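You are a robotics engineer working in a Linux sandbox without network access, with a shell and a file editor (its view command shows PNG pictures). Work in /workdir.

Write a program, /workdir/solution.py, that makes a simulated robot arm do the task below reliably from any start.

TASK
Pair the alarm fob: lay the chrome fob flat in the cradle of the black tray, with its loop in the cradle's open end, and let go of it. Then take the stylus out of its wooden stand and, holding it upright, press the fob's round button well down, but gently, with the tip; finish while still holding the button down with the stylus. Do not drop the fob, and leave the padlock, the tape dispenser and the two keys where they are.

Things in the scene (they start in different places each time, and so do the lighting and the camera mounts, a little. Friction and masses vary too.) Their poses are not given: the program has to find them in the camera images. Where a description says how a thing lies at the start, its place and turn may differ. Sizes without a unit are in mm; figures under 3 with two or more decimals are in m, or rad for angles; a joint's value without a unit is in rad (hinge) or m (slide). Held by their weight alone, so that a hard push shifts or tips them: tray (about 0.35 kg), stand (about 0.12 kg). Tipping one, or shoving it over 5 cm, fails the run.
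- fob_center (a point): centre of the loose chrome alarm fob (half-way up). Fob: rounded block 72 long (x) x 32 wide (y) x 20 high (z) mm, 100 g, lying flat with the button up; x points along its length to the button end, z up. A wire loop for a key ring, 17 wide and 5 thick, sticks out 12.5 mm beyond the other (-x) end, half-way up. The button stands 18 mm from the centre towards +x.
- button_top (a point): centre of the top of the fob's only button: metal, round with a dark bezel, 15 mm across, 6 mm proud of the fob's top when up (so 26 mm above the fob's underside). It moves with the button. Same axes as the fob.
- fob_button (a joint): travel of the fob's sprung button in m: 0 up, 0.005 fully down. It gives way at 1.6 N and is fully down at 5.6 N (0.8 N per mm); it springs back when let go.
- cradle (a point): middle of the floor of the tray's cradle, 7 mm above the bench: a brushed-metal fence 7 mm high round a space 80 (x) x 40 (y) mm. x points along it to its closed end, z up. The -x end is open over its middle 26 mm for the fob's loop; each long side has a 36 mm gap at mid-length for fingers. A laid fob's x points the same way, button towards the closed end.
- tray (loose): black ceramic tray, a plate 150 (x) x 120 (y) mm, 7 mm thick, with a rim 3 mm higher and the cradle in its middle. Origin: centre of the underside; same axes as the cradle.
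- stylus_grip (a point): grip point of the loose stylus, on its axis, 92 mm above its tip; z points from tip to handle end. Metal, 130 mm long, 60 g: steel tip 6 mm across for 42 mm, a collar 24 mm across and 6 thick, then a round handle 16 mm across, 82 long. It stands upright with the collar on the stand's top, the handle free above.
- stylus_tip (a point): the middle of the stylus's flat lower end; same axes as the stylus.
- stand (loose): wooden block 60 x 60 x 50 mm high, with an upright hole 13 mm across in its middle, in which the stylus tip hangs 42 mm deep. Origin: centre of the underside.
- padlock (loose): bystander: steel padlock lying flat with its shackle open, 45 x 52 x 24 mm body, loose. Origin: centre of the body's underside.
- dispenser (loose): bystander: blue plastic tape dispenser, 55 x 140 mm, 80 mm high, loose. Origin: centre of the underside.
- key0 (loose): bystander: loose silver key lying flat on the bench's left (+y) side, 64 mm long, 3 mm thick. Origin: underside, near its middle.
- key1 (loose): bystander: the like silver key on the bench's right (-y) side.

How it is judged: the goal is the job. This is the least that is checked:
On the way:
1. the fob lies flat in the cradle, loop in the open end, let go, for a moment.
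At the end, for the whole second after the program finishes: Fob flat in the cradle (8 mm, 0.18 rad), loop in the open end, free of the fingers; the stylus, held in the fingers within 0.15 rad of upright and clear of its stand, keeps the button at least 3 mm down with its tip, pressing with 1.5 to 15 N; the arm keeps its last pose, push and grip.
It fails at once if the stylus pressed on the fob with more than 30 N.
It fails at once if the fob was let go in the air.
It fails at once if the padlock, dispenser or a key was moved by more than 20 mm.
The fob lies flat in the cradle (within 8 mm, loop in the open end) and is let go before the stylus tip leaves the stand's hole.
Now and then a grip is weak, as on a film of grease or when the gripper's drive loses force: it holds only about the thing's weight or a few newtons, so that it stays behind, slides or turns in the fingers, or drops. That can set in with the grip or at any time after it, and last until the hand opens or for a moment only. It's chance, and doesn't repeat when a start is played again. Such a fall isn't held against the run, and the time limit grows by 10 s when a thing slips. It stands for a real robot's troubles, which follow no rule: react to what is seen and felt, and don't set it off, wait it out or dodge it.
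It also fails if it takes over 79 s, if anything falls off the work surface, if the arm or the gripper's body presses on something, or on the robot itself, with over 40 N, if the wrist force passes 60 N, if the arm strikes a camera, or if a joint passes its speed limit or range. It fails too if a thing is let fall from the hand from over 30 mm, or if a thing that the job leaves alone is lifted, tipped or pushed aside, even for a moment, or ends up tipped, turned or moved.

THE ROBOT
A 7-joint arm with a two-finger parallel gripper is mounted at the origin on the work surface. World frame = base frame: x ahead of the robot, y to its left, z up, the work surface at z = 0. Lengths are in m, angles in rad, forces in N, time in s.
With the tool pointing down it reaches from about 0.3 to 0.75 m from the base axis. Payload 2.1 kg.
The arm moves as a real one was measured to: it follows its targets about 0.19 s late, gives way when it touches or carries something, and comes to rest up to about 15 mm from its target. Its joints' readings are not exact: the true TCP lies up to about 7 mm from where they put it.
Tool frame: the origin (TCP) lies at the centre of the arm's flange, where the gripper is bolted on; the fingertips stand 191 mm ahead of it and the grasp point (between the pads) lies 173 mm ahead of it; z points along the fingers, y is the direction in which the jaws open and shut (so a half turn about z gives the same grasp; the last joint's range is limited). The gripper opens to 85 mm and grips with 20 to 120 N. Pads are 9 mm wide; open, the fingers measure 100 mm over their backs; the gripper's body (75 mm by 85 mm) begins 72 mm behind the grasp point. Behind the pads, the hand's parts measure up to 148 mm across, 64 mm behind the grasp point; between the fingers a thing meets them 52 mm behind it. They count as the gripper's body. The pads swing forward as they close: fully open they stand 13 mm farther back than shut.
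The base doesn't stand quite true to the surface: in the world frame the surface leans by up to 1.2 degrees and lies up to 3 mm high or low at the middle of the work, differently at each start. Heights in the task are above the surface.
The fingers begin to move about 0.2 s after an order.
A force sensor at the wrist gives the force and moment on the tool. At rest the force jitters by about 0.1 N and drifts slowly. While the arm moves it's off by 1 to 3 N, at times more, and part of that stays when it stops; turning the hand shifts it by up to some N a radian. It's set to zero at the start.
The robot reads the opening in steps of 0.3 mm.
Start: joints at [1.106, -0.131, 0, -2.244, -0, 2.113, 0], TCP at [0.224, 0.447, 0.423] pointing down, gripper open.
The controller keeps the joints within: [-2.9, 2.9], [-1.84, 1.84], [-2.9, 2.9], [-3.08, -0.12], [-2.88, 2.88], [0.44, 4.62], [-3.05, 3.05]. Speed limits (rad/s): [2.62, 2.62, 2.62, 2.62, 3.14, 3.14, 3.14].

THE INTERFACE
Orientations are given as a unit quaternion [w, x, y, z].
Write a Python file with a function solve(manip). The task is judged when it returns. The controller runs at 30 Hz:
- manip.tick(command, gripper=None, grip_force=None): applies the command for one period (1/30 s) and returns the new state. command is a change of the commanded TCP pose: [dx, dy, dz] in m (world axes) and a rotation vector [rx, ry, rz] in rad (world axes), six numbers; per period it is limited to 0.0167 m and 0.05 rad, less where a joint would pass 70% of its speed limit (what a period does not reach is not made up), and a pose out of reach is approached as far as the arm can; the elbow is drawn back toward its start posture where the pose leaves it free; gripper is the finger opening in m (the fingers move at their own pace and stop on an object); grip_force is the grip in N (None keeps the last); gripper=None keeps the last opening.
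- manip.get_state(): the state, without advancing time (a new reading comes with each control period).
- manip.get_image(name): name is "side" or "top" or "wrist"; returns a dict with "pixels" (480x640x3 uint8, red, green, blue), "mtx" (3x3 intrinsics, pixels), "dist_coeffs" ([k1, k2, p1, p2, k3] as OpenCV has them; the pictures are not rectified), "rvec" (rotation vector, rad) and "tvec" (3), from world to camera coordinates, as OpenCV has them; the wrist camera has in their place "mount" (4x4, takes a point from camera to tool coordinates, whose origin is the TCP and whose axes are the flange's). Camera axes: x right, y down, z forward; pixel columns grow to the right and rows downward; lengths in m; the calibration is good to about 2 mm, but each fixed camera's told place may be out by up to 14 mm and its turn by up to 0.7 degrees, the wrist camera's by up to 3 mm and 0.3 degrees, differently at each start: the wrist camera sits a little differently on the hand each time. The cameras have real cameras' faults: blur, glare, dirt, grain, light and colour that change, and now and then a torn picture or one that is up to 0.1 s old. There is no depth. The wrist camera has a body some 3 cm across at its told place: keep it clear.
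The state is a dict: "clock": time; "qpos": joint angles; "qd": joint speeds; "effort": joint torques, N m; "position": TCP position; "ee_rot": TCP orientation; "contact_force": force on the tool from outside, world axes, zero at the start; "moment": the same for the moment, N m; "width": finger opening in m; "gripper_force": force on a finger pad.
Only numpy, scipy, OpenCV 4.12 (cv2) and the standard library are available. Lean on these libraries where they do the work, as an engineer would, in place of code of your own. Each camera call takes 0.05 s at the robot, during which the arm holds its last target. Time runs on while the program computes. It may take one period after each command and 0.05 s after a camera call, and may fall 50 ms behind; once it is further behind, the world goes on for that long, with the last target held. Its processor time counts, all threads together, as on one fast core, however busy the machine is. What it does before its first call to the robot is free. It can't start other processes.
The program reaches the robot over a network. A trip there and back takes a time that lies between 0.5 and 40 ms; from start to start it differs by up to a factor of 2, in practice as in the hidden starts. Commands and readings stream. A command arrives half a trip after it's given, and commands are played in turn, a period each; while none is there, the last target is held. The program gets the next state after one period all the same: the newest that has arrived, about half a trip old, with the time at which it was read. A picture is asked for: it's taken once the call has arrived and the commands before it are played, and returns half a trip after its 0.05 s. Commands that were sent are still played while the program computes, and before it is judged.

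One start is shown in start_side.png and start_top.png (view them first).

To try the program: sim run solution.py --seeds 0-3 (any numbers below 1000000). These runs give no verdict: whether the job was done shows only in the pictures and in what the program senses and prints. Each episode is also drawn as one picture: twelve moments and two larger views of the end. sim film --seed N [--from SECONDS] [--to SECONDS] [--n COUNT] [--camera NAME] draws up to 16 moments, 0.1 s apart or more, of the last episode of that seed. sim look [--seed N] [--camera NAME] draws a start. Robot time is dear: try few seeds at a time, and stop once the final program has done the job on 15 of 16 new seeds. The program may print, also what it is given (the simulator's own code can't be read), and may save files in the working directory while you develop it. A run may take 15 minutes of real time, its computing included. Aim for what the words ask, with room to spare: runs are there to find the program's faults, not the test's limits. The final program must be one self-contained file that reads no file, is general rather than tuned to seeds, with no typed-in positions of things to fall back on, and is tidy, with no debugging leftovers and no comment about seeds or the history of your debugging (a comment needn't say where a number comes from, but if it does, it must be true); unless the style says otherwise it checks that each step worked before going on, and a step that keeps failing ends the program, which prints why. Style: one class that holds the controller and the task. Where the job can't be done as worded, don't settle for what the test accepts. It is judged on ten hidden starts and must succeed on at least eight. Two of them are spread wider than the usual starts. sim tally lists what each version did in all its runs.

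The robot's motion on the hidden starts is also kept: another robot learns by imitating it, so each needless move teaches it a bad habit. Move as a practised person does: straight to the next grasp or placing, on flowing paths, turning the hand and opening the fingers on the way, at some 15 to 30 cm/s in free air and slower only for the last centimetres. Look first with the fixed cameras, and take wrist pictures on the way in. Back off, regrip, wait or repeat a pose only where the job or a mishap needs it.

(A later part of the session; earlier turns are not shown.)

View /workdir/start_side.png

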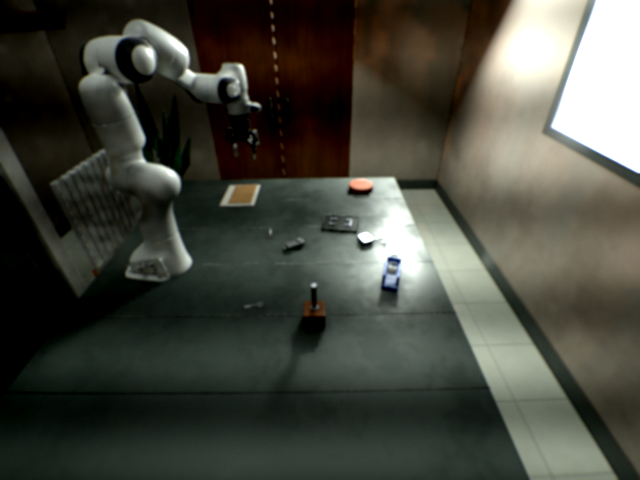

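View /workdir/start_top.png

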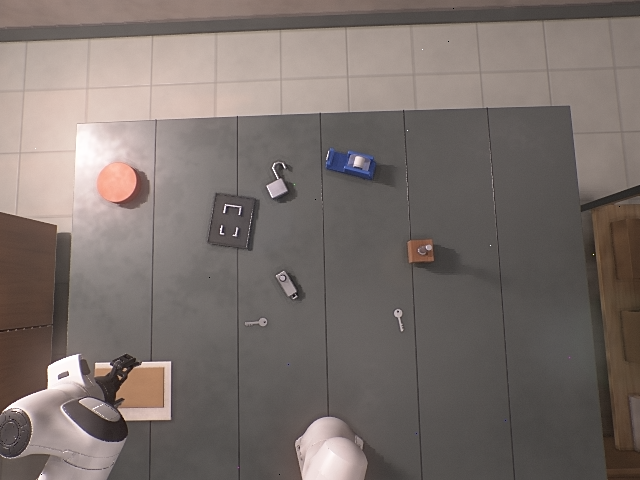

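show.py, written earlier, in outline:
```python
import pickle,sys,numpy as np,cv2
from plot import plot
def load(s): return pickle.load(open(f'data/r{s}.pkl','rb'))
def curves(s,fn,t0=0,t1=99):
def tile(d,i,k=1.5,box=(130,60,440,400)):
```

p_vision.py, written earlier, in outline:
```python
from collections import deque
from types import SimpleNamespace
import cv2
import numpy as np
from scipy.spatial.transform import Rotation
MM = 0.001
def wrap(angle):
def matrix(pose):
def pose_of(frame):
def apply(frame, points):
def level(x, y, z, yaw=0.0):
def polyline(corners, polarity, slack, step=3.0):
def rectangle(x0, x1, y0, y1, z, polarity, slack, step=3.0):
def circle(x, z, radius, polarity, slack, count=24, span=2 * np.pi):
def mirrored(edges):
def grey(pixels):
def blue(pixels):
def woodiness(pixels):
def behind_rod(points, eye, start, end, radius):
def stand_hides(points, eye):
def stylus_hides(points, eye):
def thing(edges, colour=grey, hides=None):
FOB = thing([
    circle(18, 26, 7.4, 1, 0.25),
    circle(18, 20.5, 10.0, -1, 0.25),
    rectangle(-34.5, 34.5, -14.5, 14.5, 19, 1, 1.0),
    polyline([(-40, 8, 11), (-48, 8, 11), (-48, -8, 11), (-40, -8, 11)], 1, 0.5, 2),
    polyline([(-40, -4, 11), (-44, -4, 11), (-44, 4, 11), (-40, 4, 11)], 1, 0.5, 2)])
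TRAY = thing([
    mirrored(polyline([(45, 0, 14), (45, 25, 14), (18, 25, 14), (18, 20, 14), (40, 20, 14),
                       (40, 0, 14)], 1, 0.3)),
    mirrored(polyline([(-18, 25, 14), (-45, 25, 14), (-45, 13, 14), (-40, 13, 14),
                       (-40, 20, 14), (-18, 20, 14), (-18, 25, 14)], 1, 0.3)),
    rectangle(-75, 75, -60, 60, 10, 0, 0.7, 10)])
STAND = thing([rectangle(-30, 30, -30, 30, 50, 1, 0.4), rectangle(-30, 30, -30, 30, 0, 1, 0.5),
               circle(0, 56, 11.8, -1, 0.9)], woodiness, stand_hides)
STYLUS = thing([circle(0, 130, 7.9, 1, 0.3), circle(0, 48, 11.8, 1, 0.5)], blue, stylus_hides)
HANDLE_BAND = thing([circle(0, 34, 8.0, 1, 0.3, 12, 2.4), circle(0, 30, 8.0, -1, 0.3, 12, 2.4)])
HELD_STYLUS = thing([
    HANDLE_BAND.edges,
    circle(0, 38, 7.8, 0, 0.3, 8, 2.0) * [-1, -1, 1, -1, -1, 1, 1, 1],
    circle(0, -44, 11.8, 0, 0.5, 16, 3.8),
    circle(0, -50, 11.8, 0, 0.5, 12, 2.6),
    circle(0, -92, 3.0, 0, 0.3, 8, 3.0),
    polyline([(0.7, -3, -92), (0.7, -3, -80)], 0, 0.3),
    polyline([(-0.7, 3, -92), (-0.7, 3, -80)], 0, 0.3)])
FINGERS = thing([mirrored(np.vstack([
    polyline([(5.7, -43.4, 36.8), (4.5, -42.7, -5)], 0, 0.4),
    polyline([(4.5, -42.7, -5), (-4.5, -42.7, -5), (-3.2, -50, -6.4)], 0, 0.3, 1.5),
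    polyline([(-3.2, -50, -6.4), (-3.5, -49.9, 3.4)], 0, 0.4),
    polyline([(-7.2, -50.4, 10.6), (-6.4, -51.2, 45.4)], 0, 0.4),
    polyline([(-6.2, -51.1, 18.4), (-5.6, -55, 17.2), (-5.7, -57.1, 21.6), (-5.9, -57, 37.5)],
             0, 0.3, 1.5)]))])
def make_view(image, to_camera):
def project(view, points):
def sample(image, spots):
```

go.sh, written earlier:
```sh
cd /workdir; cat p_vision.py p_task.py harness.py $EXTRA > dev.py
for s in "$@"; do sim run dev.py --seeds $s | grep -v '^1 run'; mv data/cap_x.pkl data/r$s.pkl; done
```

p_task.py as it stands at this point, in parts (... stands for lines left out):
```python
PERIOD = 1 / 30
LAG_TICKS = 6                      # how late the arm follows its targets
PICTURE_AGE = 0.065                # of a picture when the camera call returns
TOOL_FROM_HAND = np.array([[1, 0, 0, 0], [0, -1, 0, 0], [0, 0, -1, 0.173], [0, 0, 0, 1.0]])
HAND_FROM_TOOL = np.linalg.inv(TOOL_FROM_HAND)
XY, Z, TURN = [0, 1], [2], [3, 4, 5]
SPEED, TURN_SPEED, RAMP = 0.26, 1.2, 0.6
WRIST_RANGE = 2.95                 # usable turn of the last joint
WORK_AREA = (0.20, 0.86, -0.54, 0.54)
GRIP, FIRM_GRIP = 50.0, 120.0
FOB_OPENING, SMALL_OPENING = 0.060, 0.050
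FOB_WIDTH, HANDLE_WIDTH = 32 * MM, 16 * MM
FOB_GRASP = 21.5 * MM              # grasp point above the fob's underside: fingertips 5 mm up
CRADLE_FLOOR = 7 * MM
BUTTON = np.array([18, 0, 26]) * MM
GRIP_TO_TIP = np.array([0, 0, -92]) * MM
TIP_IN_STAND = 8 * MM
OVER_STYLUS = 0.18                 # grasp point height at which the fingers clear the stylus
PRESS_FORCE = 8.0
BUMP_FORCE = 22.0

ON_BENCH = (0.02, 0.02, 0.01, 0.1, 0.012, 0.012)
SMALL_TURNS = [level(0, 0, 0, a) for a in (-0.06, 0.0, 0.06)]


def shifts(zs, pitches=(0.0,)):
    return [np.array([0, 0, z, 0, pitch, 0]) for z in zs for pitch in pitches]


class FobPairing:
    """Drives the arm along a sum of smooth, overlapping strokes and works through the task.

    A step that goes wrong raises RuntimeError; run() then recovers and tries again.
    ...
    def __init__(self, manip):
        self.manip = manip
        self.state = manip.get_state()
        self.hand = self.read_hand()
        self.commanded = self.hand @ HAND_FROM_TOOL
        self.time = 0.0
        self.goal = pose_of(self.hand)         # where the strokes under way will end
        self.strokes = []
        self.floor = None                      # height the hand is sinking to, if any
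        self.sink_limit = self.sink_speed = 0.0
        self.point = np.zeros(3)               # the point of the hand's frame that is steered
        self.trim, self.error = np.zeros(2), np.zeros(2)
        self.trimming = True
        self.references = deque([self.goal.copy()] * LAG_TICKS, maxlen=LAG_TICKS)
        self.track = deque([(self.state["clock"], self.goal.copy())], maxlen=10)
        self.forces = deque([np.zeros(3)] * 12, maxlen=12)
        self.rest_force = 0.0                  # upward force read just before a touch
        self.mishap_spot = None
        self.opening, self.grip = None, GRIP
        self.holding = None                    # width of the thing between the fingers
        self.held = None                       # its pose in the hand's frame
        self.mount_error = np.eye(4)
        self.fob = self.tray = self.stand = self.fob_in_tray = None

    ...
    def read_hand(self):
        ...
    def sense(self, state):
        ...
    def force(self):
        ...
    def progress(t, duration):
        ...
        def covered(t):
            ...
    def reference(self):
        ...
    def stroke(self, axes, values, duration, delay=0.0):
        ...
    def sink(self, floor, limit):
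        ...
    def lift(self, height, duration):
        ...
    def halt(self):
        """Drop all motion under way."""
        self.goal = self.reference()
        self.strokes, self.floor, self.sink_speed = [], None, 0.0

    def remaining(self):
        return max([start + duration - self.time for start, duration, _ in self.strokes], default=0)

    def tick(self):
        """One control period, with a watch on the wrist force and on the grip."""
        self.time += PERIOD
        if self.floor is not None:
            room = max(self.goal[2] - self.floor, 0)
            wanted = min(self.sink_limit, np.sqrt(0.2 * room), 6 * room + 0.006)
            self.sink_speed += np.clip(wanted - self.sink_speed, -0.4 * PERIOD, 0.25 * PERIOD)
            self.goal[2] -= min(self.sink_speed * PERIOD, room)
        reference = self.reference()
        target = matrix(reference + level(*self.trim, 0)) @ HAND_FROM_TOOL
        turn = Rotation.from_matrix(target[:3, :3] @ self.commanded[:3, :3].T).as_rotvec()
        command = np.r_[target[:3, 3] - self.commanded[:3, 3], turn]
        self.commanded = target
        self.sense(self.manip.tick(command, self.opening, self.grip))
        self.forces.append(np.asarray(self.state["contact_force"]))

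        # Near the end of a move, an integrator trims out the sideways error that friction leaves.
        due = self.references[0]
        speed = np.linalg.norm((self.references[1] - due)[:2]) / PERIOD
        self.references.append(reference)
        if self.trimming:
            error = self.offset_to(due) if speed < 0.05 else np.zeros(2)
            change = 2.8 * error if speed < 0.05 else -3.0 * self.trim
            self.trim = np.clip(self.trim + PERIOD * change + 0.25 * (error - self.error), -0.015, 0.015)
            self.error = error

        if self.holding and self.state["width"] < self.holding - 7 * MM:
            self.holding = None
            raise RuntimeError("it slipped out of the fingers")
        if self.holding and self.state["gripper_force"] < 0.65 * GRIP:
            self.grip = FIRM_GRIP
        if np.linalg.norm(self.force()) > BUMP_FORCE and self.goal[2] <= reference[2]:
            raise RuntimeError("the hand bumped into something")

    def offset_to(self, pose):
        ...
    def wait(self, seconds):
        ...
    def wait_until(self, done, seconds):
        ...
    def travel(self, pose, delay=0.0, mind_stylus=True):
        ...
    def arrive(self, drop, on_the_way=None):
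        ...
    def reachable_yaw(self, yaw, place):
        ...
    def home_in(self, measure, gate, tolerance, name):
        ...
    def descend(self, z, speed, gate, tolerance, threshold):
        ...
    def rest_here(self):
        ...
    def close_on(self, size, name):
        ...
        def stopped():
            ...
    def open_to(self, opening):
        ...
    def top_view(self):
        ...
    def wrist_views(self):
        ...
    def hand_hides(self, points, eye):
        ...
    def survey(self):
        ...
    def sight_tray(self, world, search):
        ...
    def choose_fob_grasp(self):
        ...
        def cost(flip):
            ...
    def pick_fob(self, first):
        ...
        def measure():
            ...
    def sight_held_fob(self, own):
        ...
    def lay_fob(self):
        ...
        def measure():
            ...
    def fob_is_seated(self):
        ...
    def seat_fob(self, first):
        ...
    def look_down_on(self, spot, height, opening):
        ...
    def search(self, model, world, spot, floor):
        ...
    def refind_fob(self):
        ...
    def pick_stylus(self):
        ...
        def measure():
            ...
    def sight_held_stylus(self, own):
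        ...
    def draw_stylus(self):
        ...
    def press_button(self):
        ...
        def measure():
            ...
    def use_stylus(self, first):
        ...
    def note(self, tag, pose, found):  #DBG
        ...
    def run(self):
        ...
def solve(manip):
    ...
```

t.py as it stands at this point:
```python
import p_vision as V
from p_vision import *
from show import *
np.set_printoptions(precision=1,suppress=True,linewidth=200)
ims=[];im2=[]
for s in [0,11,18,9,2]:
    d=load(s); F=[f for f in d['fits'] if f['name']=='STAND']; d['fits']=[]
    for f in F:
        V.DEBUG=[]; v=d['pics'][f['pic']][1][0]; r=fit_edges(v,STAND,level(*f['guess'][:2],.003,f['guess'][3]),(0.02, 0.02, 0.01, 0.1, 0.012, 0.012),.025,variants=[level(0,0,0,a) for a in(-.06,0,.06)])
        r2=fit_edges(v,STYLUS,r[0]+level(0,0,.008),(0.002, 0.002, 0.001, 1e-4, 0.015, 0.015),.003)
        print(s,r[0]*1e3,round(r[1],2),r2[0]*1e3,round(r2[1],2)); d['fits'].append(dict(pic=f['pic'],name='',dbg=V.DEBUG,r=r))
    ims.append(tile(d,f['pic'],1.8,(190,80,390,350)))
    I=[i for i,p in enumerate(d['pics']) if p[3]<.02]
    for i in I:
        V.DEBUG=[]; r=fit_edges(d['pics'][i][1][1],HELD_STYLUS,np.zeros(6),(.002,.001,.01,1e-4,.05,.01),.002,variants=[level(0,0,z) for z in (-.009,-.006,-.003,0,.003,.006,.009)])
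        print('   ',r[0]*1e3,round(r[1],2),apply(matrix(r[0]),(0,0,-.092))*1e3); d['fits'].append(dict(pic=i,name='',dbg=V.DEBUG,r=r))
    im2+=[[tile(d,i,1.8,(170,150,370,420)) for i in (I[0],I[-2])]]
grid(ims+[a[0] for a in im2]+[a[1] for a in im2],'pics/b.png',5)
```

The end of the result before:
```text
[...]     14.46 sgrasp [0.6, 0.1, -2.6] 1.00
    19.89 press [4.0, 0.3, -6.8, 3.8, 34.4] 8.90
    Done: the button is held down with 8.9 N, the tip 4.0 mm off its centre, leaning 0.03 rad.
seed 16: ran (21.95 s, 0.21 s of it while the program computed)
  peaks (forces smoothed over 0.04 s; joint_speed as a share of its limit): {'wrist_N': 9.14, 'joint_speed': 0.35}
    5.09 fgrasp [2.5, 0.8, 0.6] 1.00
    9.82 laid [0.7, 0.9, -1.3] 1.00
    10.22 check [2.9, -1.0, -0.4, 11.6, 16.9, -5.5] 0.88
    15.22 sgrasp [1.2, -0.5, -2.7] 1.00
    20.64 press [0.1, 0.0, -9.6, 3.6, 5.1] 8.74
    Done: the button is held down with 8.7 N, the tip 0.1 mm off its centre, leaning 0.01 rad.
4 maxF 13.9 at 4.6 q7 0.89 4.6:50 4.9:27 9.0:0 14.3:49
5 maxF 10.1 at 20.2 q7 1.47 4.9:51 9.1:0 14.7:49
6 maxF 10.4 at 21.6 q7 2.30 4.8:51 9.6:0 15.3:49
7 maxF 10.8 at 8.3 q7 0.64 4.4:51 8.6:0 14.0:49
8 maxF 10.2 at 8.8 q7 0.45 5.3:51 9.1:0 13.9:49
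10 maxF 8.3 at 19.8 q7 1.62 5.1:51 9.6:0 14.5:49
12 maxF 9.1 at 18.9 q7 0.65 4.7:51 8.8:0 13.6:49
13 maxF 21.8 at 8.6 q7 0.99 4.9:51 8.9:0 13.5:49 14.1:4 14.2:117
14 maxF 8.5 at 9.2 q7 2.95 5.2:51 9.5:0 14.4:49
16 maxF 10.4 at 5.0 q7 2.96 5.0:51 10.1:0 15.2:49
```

```bash
cd /workdir; cat > t.py <<'E'
from show import *
P=[]
for s in [4,6,8,13,14,16]:
    L=load(s)['log']
    if s==13: L=[l for l in L if l['clock']<19.5]
    L=L[-105:]; g=lambda k:np.array([l[k] for l in L]); p=g('pose'); r=p[-1,:2]/np.linalg.norm(p[-1,:2])
    P.append(('%d r=%.2f: radial pos err(r), trim(g), Fz(b), Frad(k), zerr/2(m), q4 mrad/5(y)'%(s,np.linalg.norm(p[-1,:2])),np.c_[-g('err')[:,:2]@r*1e3,g('trim')@r*1e3,g('contact_force')[:,2],g('contact_force')[:,:2]@r,g('err')[:,2]*500,np.clip((g('qpos')[:,3]-g('qpos')[-1,3])*200,-10,10)]))
plot(np.arange(105)/30,P,'pics/a.png',W=1200,H=250)
E
python3 t.py; grep -A32 'seed 13: ran' out.txt | grep heldS
```

View /workdir/pics/a.png

```text
    14.20 heldS [-0.6, 0.3, -3.4, -0.0, -15.3, -6.9, 0.8, -0.3, -95.4] 0.67
    16.03 heldS [-0.4, 0.3, -5.4, -0.0, 2.0, -3.4, -0.6, -0.0, -97.4] 0.64
    16.40 heldS [-0.8, 0.5, -4.7, -0.0, 3.7, 1.5, -1.1, 0.7, -96.7] 0.71
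    16.87 heldS [-0.1, 0.1, -6.6, -0.0, 12.6, -1.8, -1.3, -0.0, -98.6] 0.62
    17.12 heldS [0.4, -0.1, -8.8, -0.0, 33.7, -1.6, -2.7, -0.3, -100.8] 0.55
    19.49 heldS [1.0, -0.0, -8.5, -0.0, 11.6, 1.0, -0.1, 0.1, -100.5] 0.66
```

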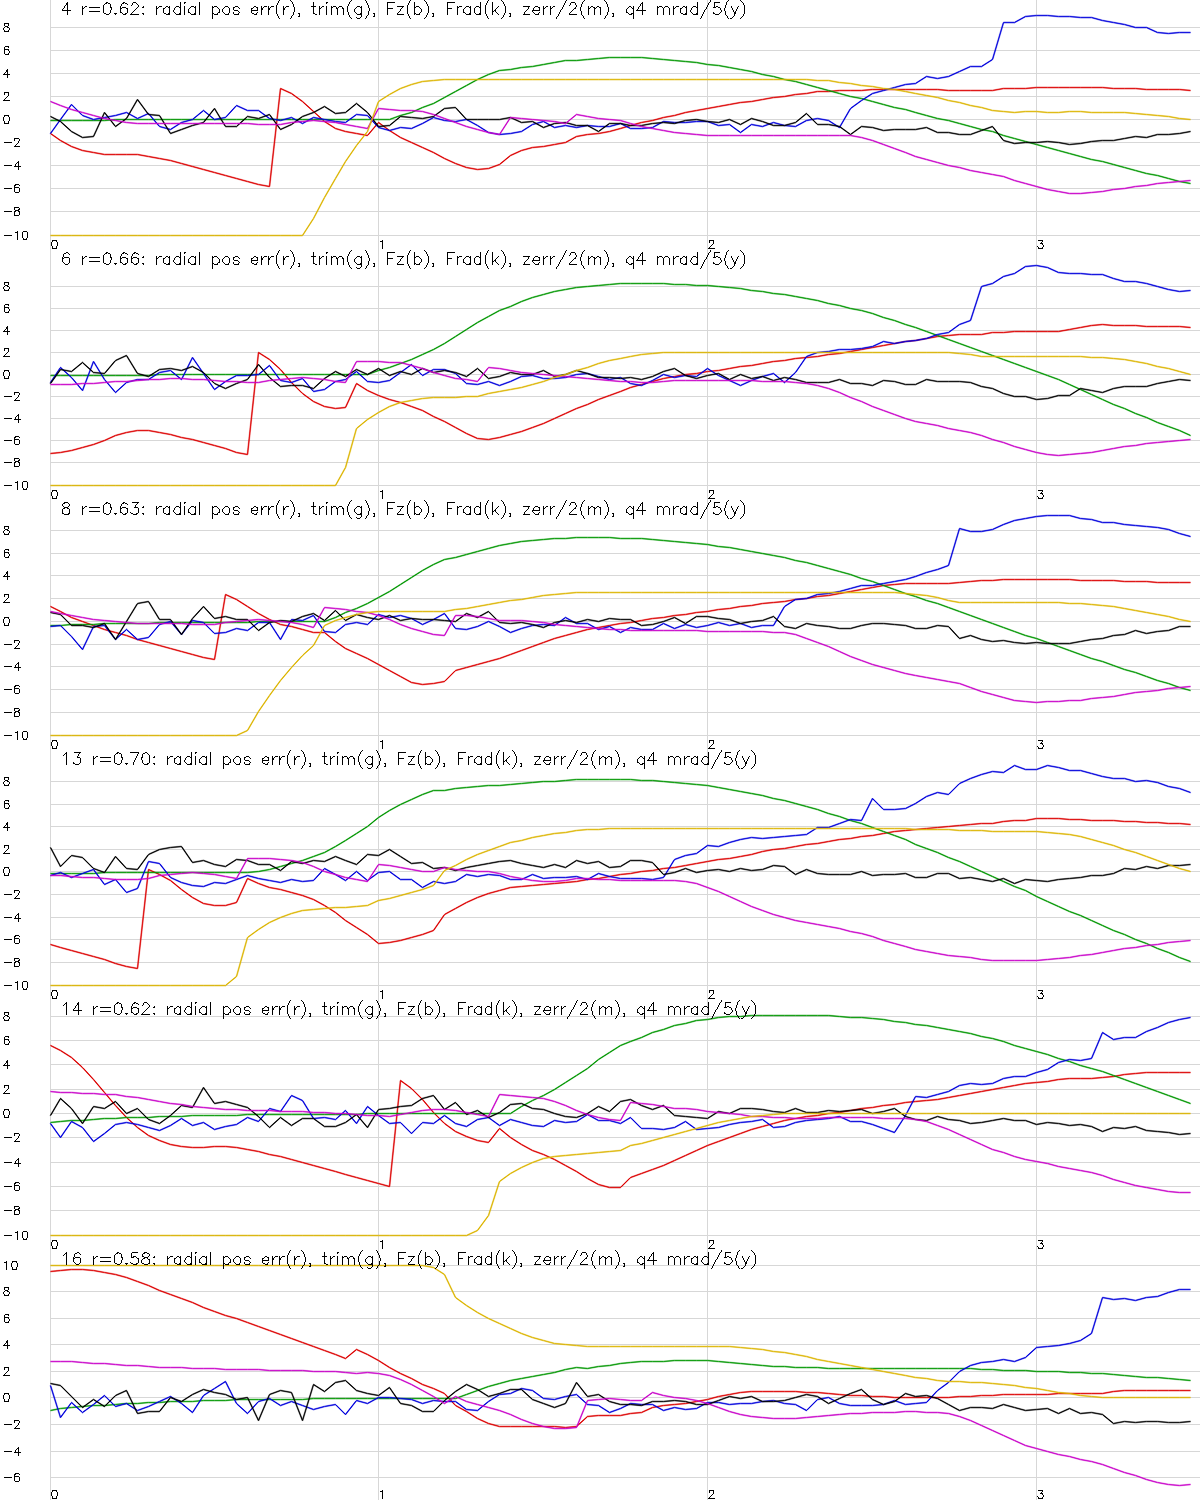

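```bash
cd /workdir; python3 - <<'E'
s=open('p_task.py').read()
s=s.replace('''

def shifts(''','''
# The arm: link length, link offset and twist of each joint, and a model of its springiness.
LINKS = [(0, 0.333, 0), (0, 0, -1), (0, 0.316, 1), (0.0825, 0, 1), (-0.0825, 0.384, -1), (0, 0, 1),
         (0.088, 0.107, 1)]
JOINT_STIFFNESS = np.diag([40.0, 30, 50, 25, 35, 25, 10])
TOOL_STIFFNESS = np.diag([750.0] * 3 + [15.0] * 3)
FRICTION = np.array([0, 0.35, 0, 0.95, 0, 0.38, 0])    # N m, made up for in the pitching joints


def arm_jacobian(joints):
    """How the TCP moves and turns with each joint."""
    frame, frames = np.eye(4), []
    for (length, offset, twist), angle in zip(LINKS, joints):
        c, s, flat = np.cos(angle), np.sin(angle), 1 - abs(twist)
        frame = frame @ [[c, -s, 0, length], [s * flat, c * flat, -twist, -twist * offset],
                         [s * twist, c * twist, flat, flat * offset], [0, 0, 0, 1]]
        frames.append(frame)
    axes, origins = np.array(frames)[:, :3, 2], np.array(frames)[:, :3, 3]
    return np.vstack([np.cross(axes, origins[-1] - origins).T, axes.T])


def difference(new, old):
    """The shift and rotation vector that take one frame to another."""
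    return np.r_[new[:3, 3] - old[:3, 3], Rotation.from_matrix(new[:3, :3] @ old[:3, :3].T).as_rotvec()]


def shifts(''')
a=s.index("        target = matrix(reference + level"); b=s.index("        self.sense(self.manip.tick")
s=s[:a]+'''        target = self.lead_friction(matrix(reference + level(*self.trim, 0)) @ HAND_FROM_TOOL)
        command, self.commanded = difference(target, self.commanded), target
'''+s[b:]
s=s.replace('''    def tick(self):''','''    def lead_friction(self, wanted):
        """Move a TCP target ahead by what the joints' friction would keep the arm behind."""
        jacobian = arm_jacobian(self.state["qpos"])
        step = np.linalg.pinv(jacobian, 0.01) @ difference(wanted, self.wanted)
        self.wanted = wanted
        self.sliding += (np.sign(step) - self.sliding) * np.minimum(np.abs(step) / 0.003, 0.2)
        stiffness = JOINT_STIFFNESS + jacobian.T @ TOOL_STIFFNESS @ jacobian
        lead = jacobian @ np.linalg.solve(stiffness, FRICTION * self.sliding)
        target = wanted.copy()
        target[:3, 3] += lead[:3]
        target[:3, :3] = Rotation.from_rotvec(lead[3:]).as_matrix() @ wanted[:3, :3]
        return target

    def tick(self):''')
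s=s.replace("self.commanded = self.hand @ HAND_FROM_TOOL","self.commanded = self.wanted = self.hand @ HAND_FROM_TOOL\n        self.sliding = np.zeros(7)             # which way each joint was last driven, -1 to 1")
open('p_task.py','w').write(s)
E
bash go.sh 6 13 14 > out.txt; grep -E 'ran|peaks|grasp|laid|check|press|Done|Stop| s, ' out.txt; sed -i 's/\[4,6,8,13,14,16\]/[6,13,14]/; /if s==13/d' t.py; python3 show.py 13; cp pics/a.png pics/c.png; python3 t.py
```

View /workdir/pics/a.png

View /workdir/pics/c.png

```text
seed 6: ran (22.72 s, 0.19 s of it while the program computed)
  peaks (forces smoothed over 0.04 s; joint_speed as a share of its limit): {'wrist_N': 8.43, 'joint_speed': 0.45}
    4.84 fgrasp [0.6, 1.8, -1.0] 1.00
    9.14 laid [-0.4, 0.6, -0.0] 1.00
    9.53 check [0.3, 1.1, -0.1, 4.1, -11.7, -6.0] 0.87
    15.20 sgrasp [1.3, 0.9, -3.2] 1.00
    21.42 press [3.8, -1.2, -8.0, 3.6, 19.7] 8.65
    Done: the button is held down with 8.7 N, the tip 4.0 mm off its centre, leaning 0.02 rad.
seed 13: ran (19.97 s, 0.21 s of it while the program computed)
  peaks (forces smoothed over 0.04 s; joint_speed as a share of its limit): {'wrist_N': 8.55, 'joint_speed': 0.3}
    4.98 fgrasp [2.4, 1.7, 0.0] 1.00
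    8.55 laid [0.2, 0.6, -1.4] 1.00
    8.95 check [0.3, 0.6, -0.7, 3.2, 5.1, -13.5] 0.93
    13.47 sgrasp [0.6, -0.1, -3.3] 1.00
    18.67 press [1.8, 1.3, -8.0, 3.7, 9.6] 8.12
    Done: the button is held down with 8.1 N, the tip 2.2 mm off its centre, leaning 0.01 rad.
seed 14: ran (21.41 s, 0.19 s of it while the program computed)
  peaks (forces smoothed over 0.04 s; joint_speed as a share of its limit): {'wrist_N': 9.23, 'joint_speed': 0.3}
    5.28 fgrasp [1.8, 1.8, -0.7] 1.00
    9.04 laid [0.8, -1.1, -1.8] 1.00
    9.44 check [2.4, -0.3, -0.6, -3.0, 13.3, -6.9] 0.87
    14.31 sgrasp [0.5, 0.0, -3.9] 1.00
    20.11 press [1.2, -0.6, -6.4, 3.5, 29.3] 8.18
    Done: the button is held down with 8.2 N, the tip 1.4 mm off its centre, leaning 0.03 rad.
```

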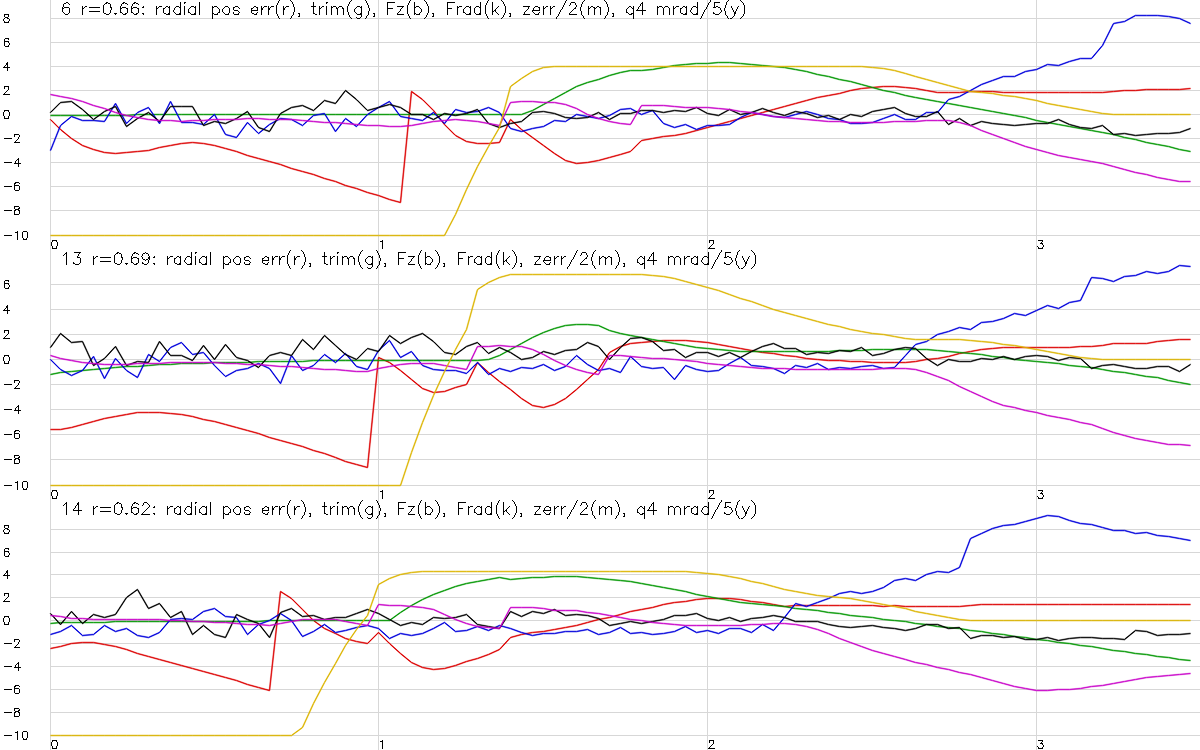

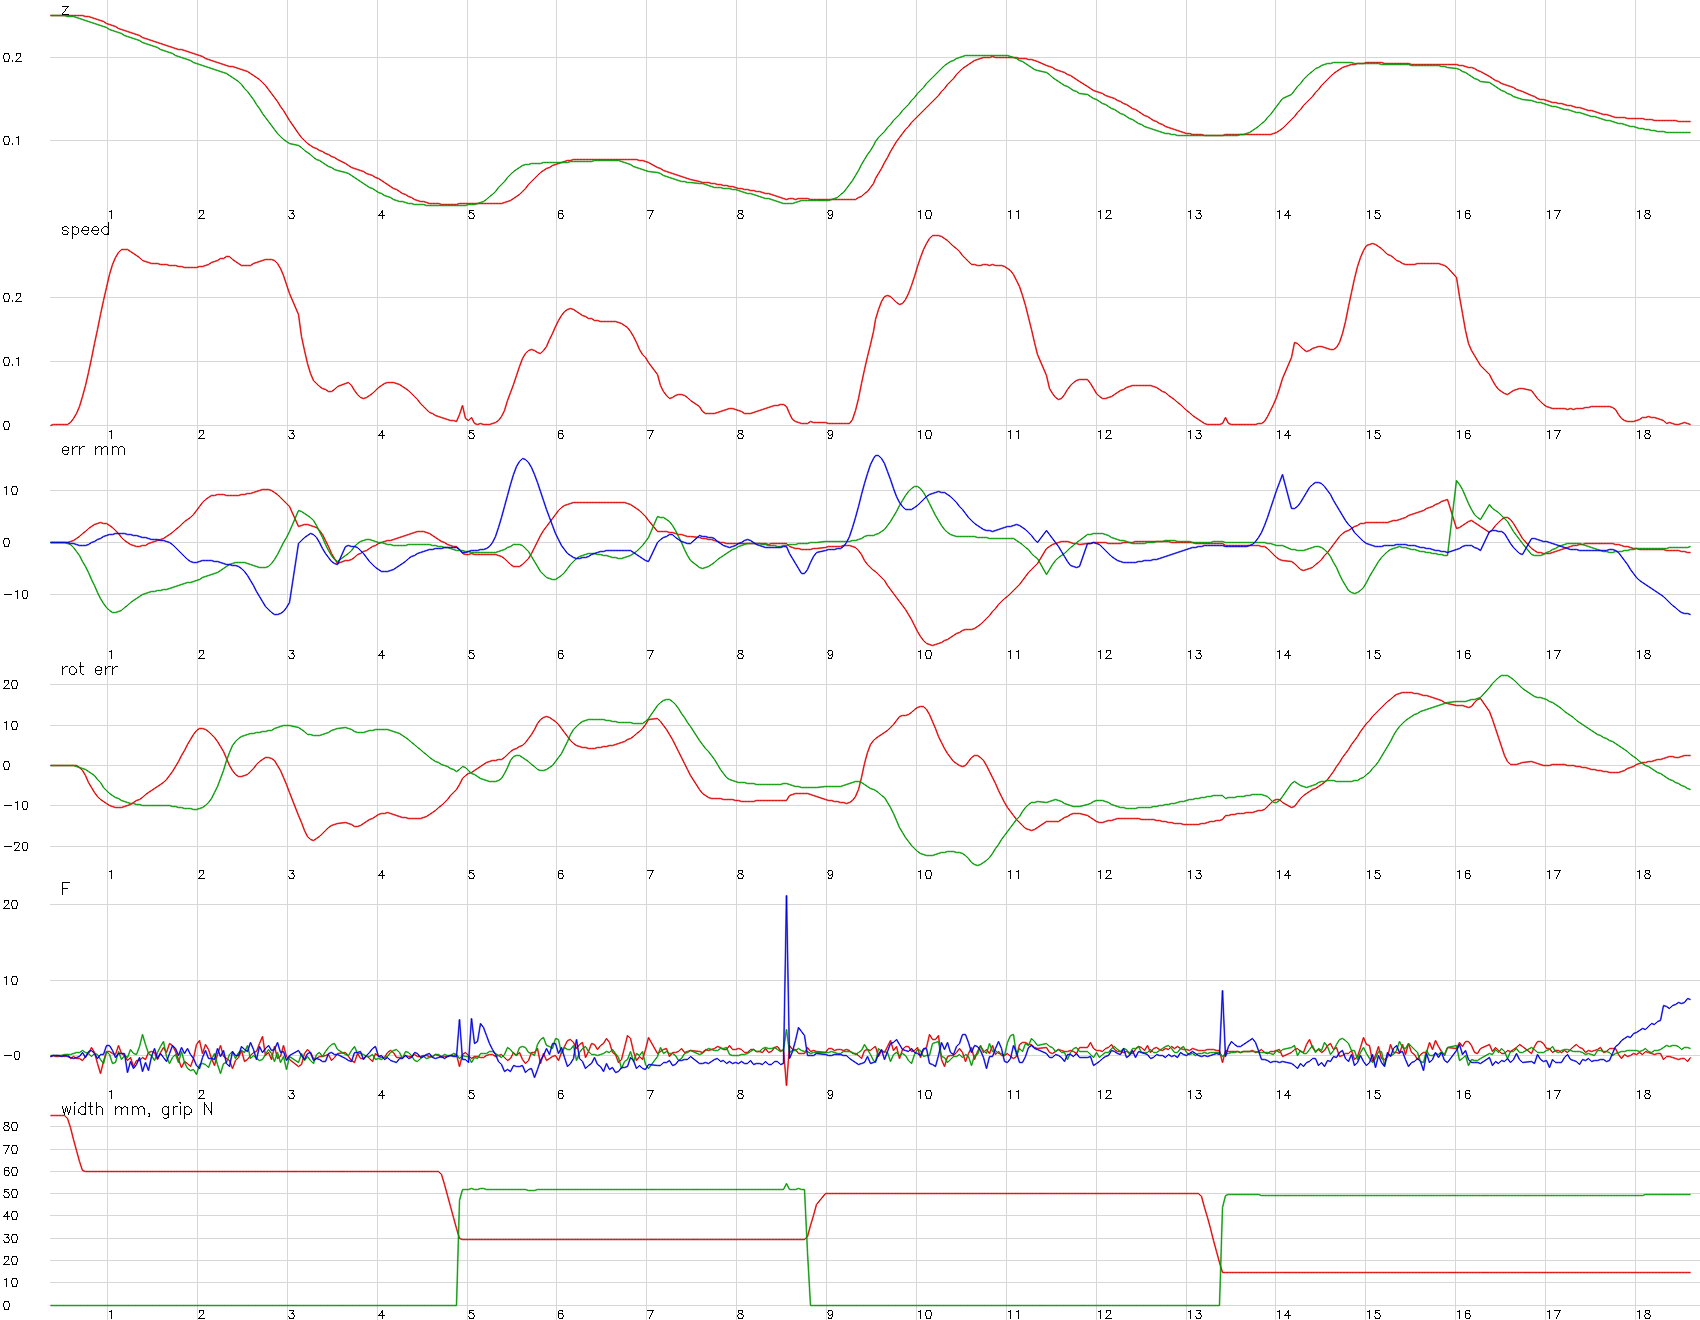

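```bash
cd /workdir; cat > t.py <<'E'
import p_vision as V
from p_vision import *
from show import *
np.set_printoptions(precision=1,suppress=True,linewidth=200)
S=[1,3,4,5,6,7,8,10,12,13,14,16,0,9,11,18]
ims=[]
for s in S[:12]:
    d=load(s); I=[i for i,p in enumerate(d['pics']) if p[3]<.02]
    d['fits']=[f for f in d['fits'] if f['name']=='HELD_STYLUS']
    print(s,[(np.round(f['r'][0][[0,2,4]]*1e3).tolist(),round(apply(matrix(f['r'][0]),(0,0,-.092))[0]*1e3,1),round(f['r'][1],2)) for f in d['fits']])
    if len(ims)<10: ims.append(tile(d,I[1],4,(215,195,315,410)))
grid(ims,'pics/b.png',5)
E
python3 t.py | sed 's/np.float64//g'
```

View /workdir/pics/b.png

```text
1 [([1.0, -7.0, -3.0], (1.4), 0.64), ([1.0, -8.0, -6.0], (2.1), 0.71), ([1.0, -8.0, -9.0], (2.3), 0.72), ([1.0, -7.0, -9.0], (2.2), 0.72), ([1.0, -8.0, 0.0], (1.4), 0.8)]
3 [([2.0, 0.0, -10.0], (2.7), 0.32), ([-0.0, -7.0, -58.0], (5.2), 0.7), ([-1.0, -6.0, -30.0], (1.3), 0.59), ([-2.0, -6.0, -30.0], (1.3), 0.71), ([-2.0, -6.0, -33.0], (1.5), 0.72), ([-2.0, -6.0, -29.0], (1.0), 0.71)]
4 [([1.0, -5.0, 1.0], (0.7), 0.68), ([2.0, -6.0, -6.0], (2.1), 0.61), ([2.0, -6.0, -13.0], (3.2), 0.84), ([2.0, -6.0, -23.0], (4.4), 0.74), ([2.0, -6.0, -23.0], (4.4), 0.66), ([2.0, -6.0, -17.0], (3.6), 0.63)]
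5 [([-0.0, 2.0, -28.0], (2.3), 0.72), ([-0.0, 2.0, -20.0], (1.5), 0.79), ([-1.0, 3.0, -22.0], (1.1), 0.63), ([-1.0, 4.0, -23.0], (0.8), 0.67), ([-1.0, 4.0, -22.0], (0.7), 0.74)]
6 [([-0.0, 2.0, -6.0], (0.4), 0.54), ([1.0, -1.0, -5.0], (1.8), 0.78), ([1.0, -1.0, 6.0], (0.4), 0.74), ([1.0, -1.0, 4.0], (0.5), 0.72), ([1.0, -1.0, -1.0], (1.4), 0.7)]
7 [([1.0, -1.0, -39.0], (4.4), 0.61), ([2.0, -3.0, -36.0], (5.0), 0.7), ([2.0, -4.0, -40.0], (6.0), 0.8), ([3.0, -5.0, -36.0], (6.0), 0.83), ([3.0, -5.0, -38.0], (6.2), 0.83)]
8 [([1.0, -2.0, -11.0], (2.1), 0.75), ([1.0, -2.0, -18.0], (2.9), 0.79), ([1.0, -2.0, -10.0], (1.9), 0.64), ([1.0, -2.0, -12.0], (2.1), 0.68), ([1.0, -2.0, -13.0], (2.3), 0.59)]
10 [([2.0, -4.0, -0.0], (1.8), 0.68), ([2.0, -4.0, -14.0], (3.4), 0.8), ([2.0, -5.0, -5.0], (2.8), 0.76), ([2.0, -4.0, -3.0], (2.5), 0.79), ([2.0, -4.0, -10.0], (3.2), 0.67)]
12 [([0.0, -3.0, -28.0], (2.9), 0.74), ([0.0, -3.0, -34.0], (3.4), 0.57), ([0.0, -3.0, -27.0], (2.6), 0.78), ([-0.0, -2.0, -42.0], (3.7), 0.71), ([0.0, -2.0, -42.0], (3.9), 0.72), ([-0.0, -2.0, -36.0], (3.3), 0.76)]
13 [([0.0, -1.0, -1.0], (0.3), 0.68), ([2.0, -4.0, 2.0], (1.4), 0.72), ([2.0, -4.0, -1.0], (2.0), 0.71), ([2.0, -4.0, 1.0], (1.6), 0.63), ([2.0, -4.0, 2.0], (1.3), 0.57)]
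14 [([1.0, 1.0, 22.0], (-0.7), 0.62), ([1.0, 1.0, 20.0], (-0.9), 0.67), ([1.0, 1.0, 20.0], (-0.6), 0.78), ([2.0, -0.0, 29.0], (-0.9), 0.76), ([2.0, -0.0, 23.0], (-0.3), 0.75)]
16 [([3.0, -3.0, 10.0], (2.0), 0.62), ([3.0, -4.0, 23.0], (1.2), 0.59), ([3.0, -3.0, 14.0], (1.9), 0.83), ([3.0, -4.0, 21.0], (1.5), 0.78), ([3.0, -4.0, 16.0], (2.0), 0.76), ([4.0, -4.0, 12.0], (2.5), 0.79)]
```

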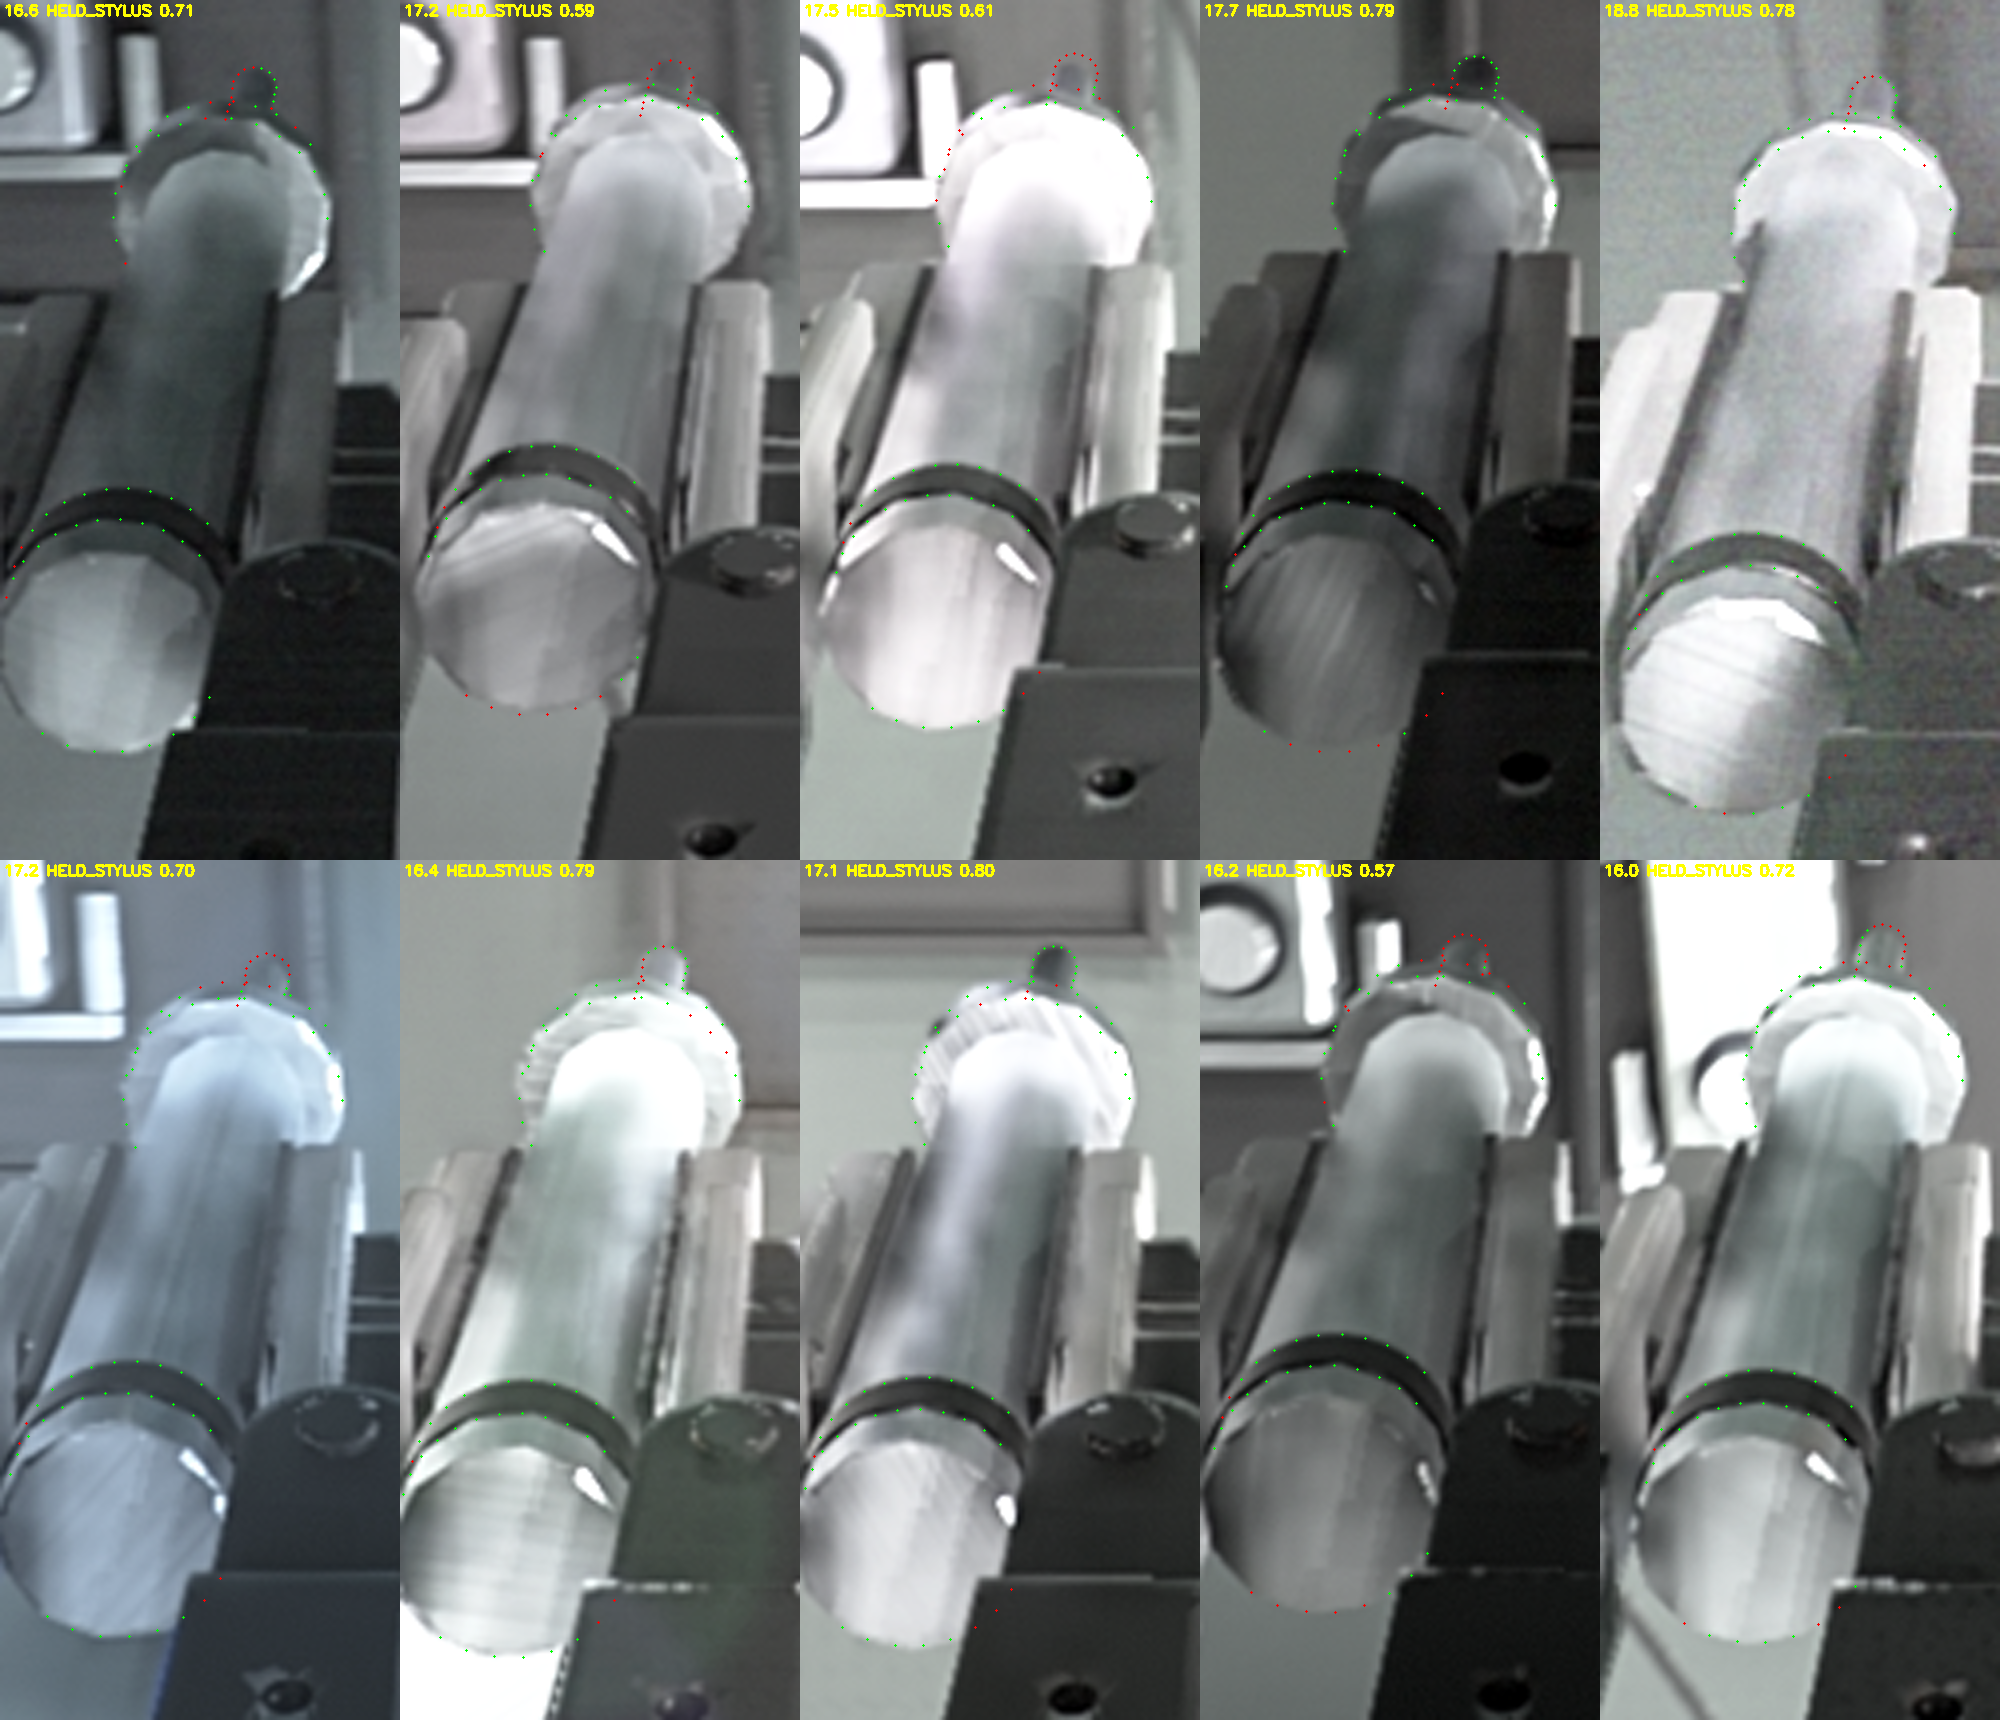

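```bash
cd /workdir; cat > t.py <<'E'
import p_vision as V
from p_vision import *
from show import *
np.set_printoptions(precision=1,suppress=True,linewidth=200)
S=[1,3,4,5,6,7,8,10,12,13,14,16,0]
miss={1:-8.9,3:-6.6,4:-7.6,5:-3,6:-8,7:-9.2,8:-6.5,10:-7.3,12:-6,13:-8,14:-6.4,16:-9.6,0:-7.3}
D={s:load(s) for s in S}
for rc,rt,rb in [(11.8,7.8,8),(11.6,7.6,8),(11.5,7.6,7.8),(11.4,7.4,7.8)]:
  M=thing([circle(0,34,rb,1,.3,12,2.4),circle(0,30,rb,-1,.3,12,2.4),circle(0, 38, rt, 0, 0.3, 8, 2.0) * [-1, -1, 1, -1, -1, 1, 1, 1],circle(0,-44,rc,1,.4,16,3.8),circle(0,-50,rc,0,.6,8,2.2),circle(0,-92,2.9,0,.3,8,3.),polyline([(0.7,-2.9,-92),(0.7,-2.9,-86)],0,.3),polyline([(-0.7,2.9,-92),(-0.7,2.9,-86)],0,.3)])
  E=[];sd=[];Q=[]
  for s,d in D.items():
    I=[i for i,p in enumerate(d['pics']) if p[3]<.02]
    zt=[f for f in d['fits'] if f['name']=='HELD_STYLUS'][-1]['r'][0][2]*1e3-(miss[s]+5)
    R=[fit_edges(d['pics'][i][1][1],M,np.zeros(6),(.0015,.001,.003,1e-4,.03,.008),0,[np.array([0,0,z*1e-3,0,p,0]) for z in np.arange(-9,7,1.5) for p in (-.04,-.02,0,.02,.04)]) for i in I]
    T=np.array([apply(matrix(r[0]),(0,0,-.092))*1e3 for r in R]); E.append(np.median(T[:,2])+92-zt); sd.append(T[:,0].std()); Q.append(min(r[1] for r in R))
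  print(rc,rt,rb,'zerr',np.mean(E).round(1),np.std(E).round(1),'xsd',np.array(sd),np.round(Q,2).tolist())
E
python3 t.py | sed 's/np.float64//g'
```

```text
11.8 7.8 8 zerr -1.4 0.5 xsd [0.5 0.7 1.1 0.3 0.5 0.8 0.4 1.9 0.5 1.9 0.2 0.3 0.9] [0.75, 0.76, 0.75, 0.76, 0.66, 0.79, 0.65, 0.69, 0.81, 0.72, 0.74, 0.75, 0.5]
11.6 7.6 8 zerr -0.8 0.6 xsd [1.1 0.7 1.2 0.3 0.5 0.8 0.4 1.3 0.5 2.  0.2 0.5 1.2] [0.74, 0.72, 0.75, 0.79, 0.68, 0.85, 0.69, 0.79, 0.81, 0.72, 0.72, 0.74, 0.5]
11.5 7.6 7.8 zerr -0.2 0.6 xsd [0.5 0.7 1.1 0.3 0.5 0.8 0.4 1.3 0.5 0.4 0.2 0.5 1.1] [0.74, 0.78, 0.78, 0.75, 0.63, 0.87, 0.71, 0.79, 0.81, 0.74, 0.72, 0.76, 0.5]
11.4 7.4 7.8 zerr 0.4 0.7 xsd [0.5 0.9 1.2 0.4 0.6 0.9 0.4 1.2 0.5 0.4 0.2 0.5 1.2] [0.74, 0.76, 0.75, 0.75, 0.63, 0.87, 0.71, 0.81, 0.81, 0.74, 0.72, 0.74, 0.5]
```

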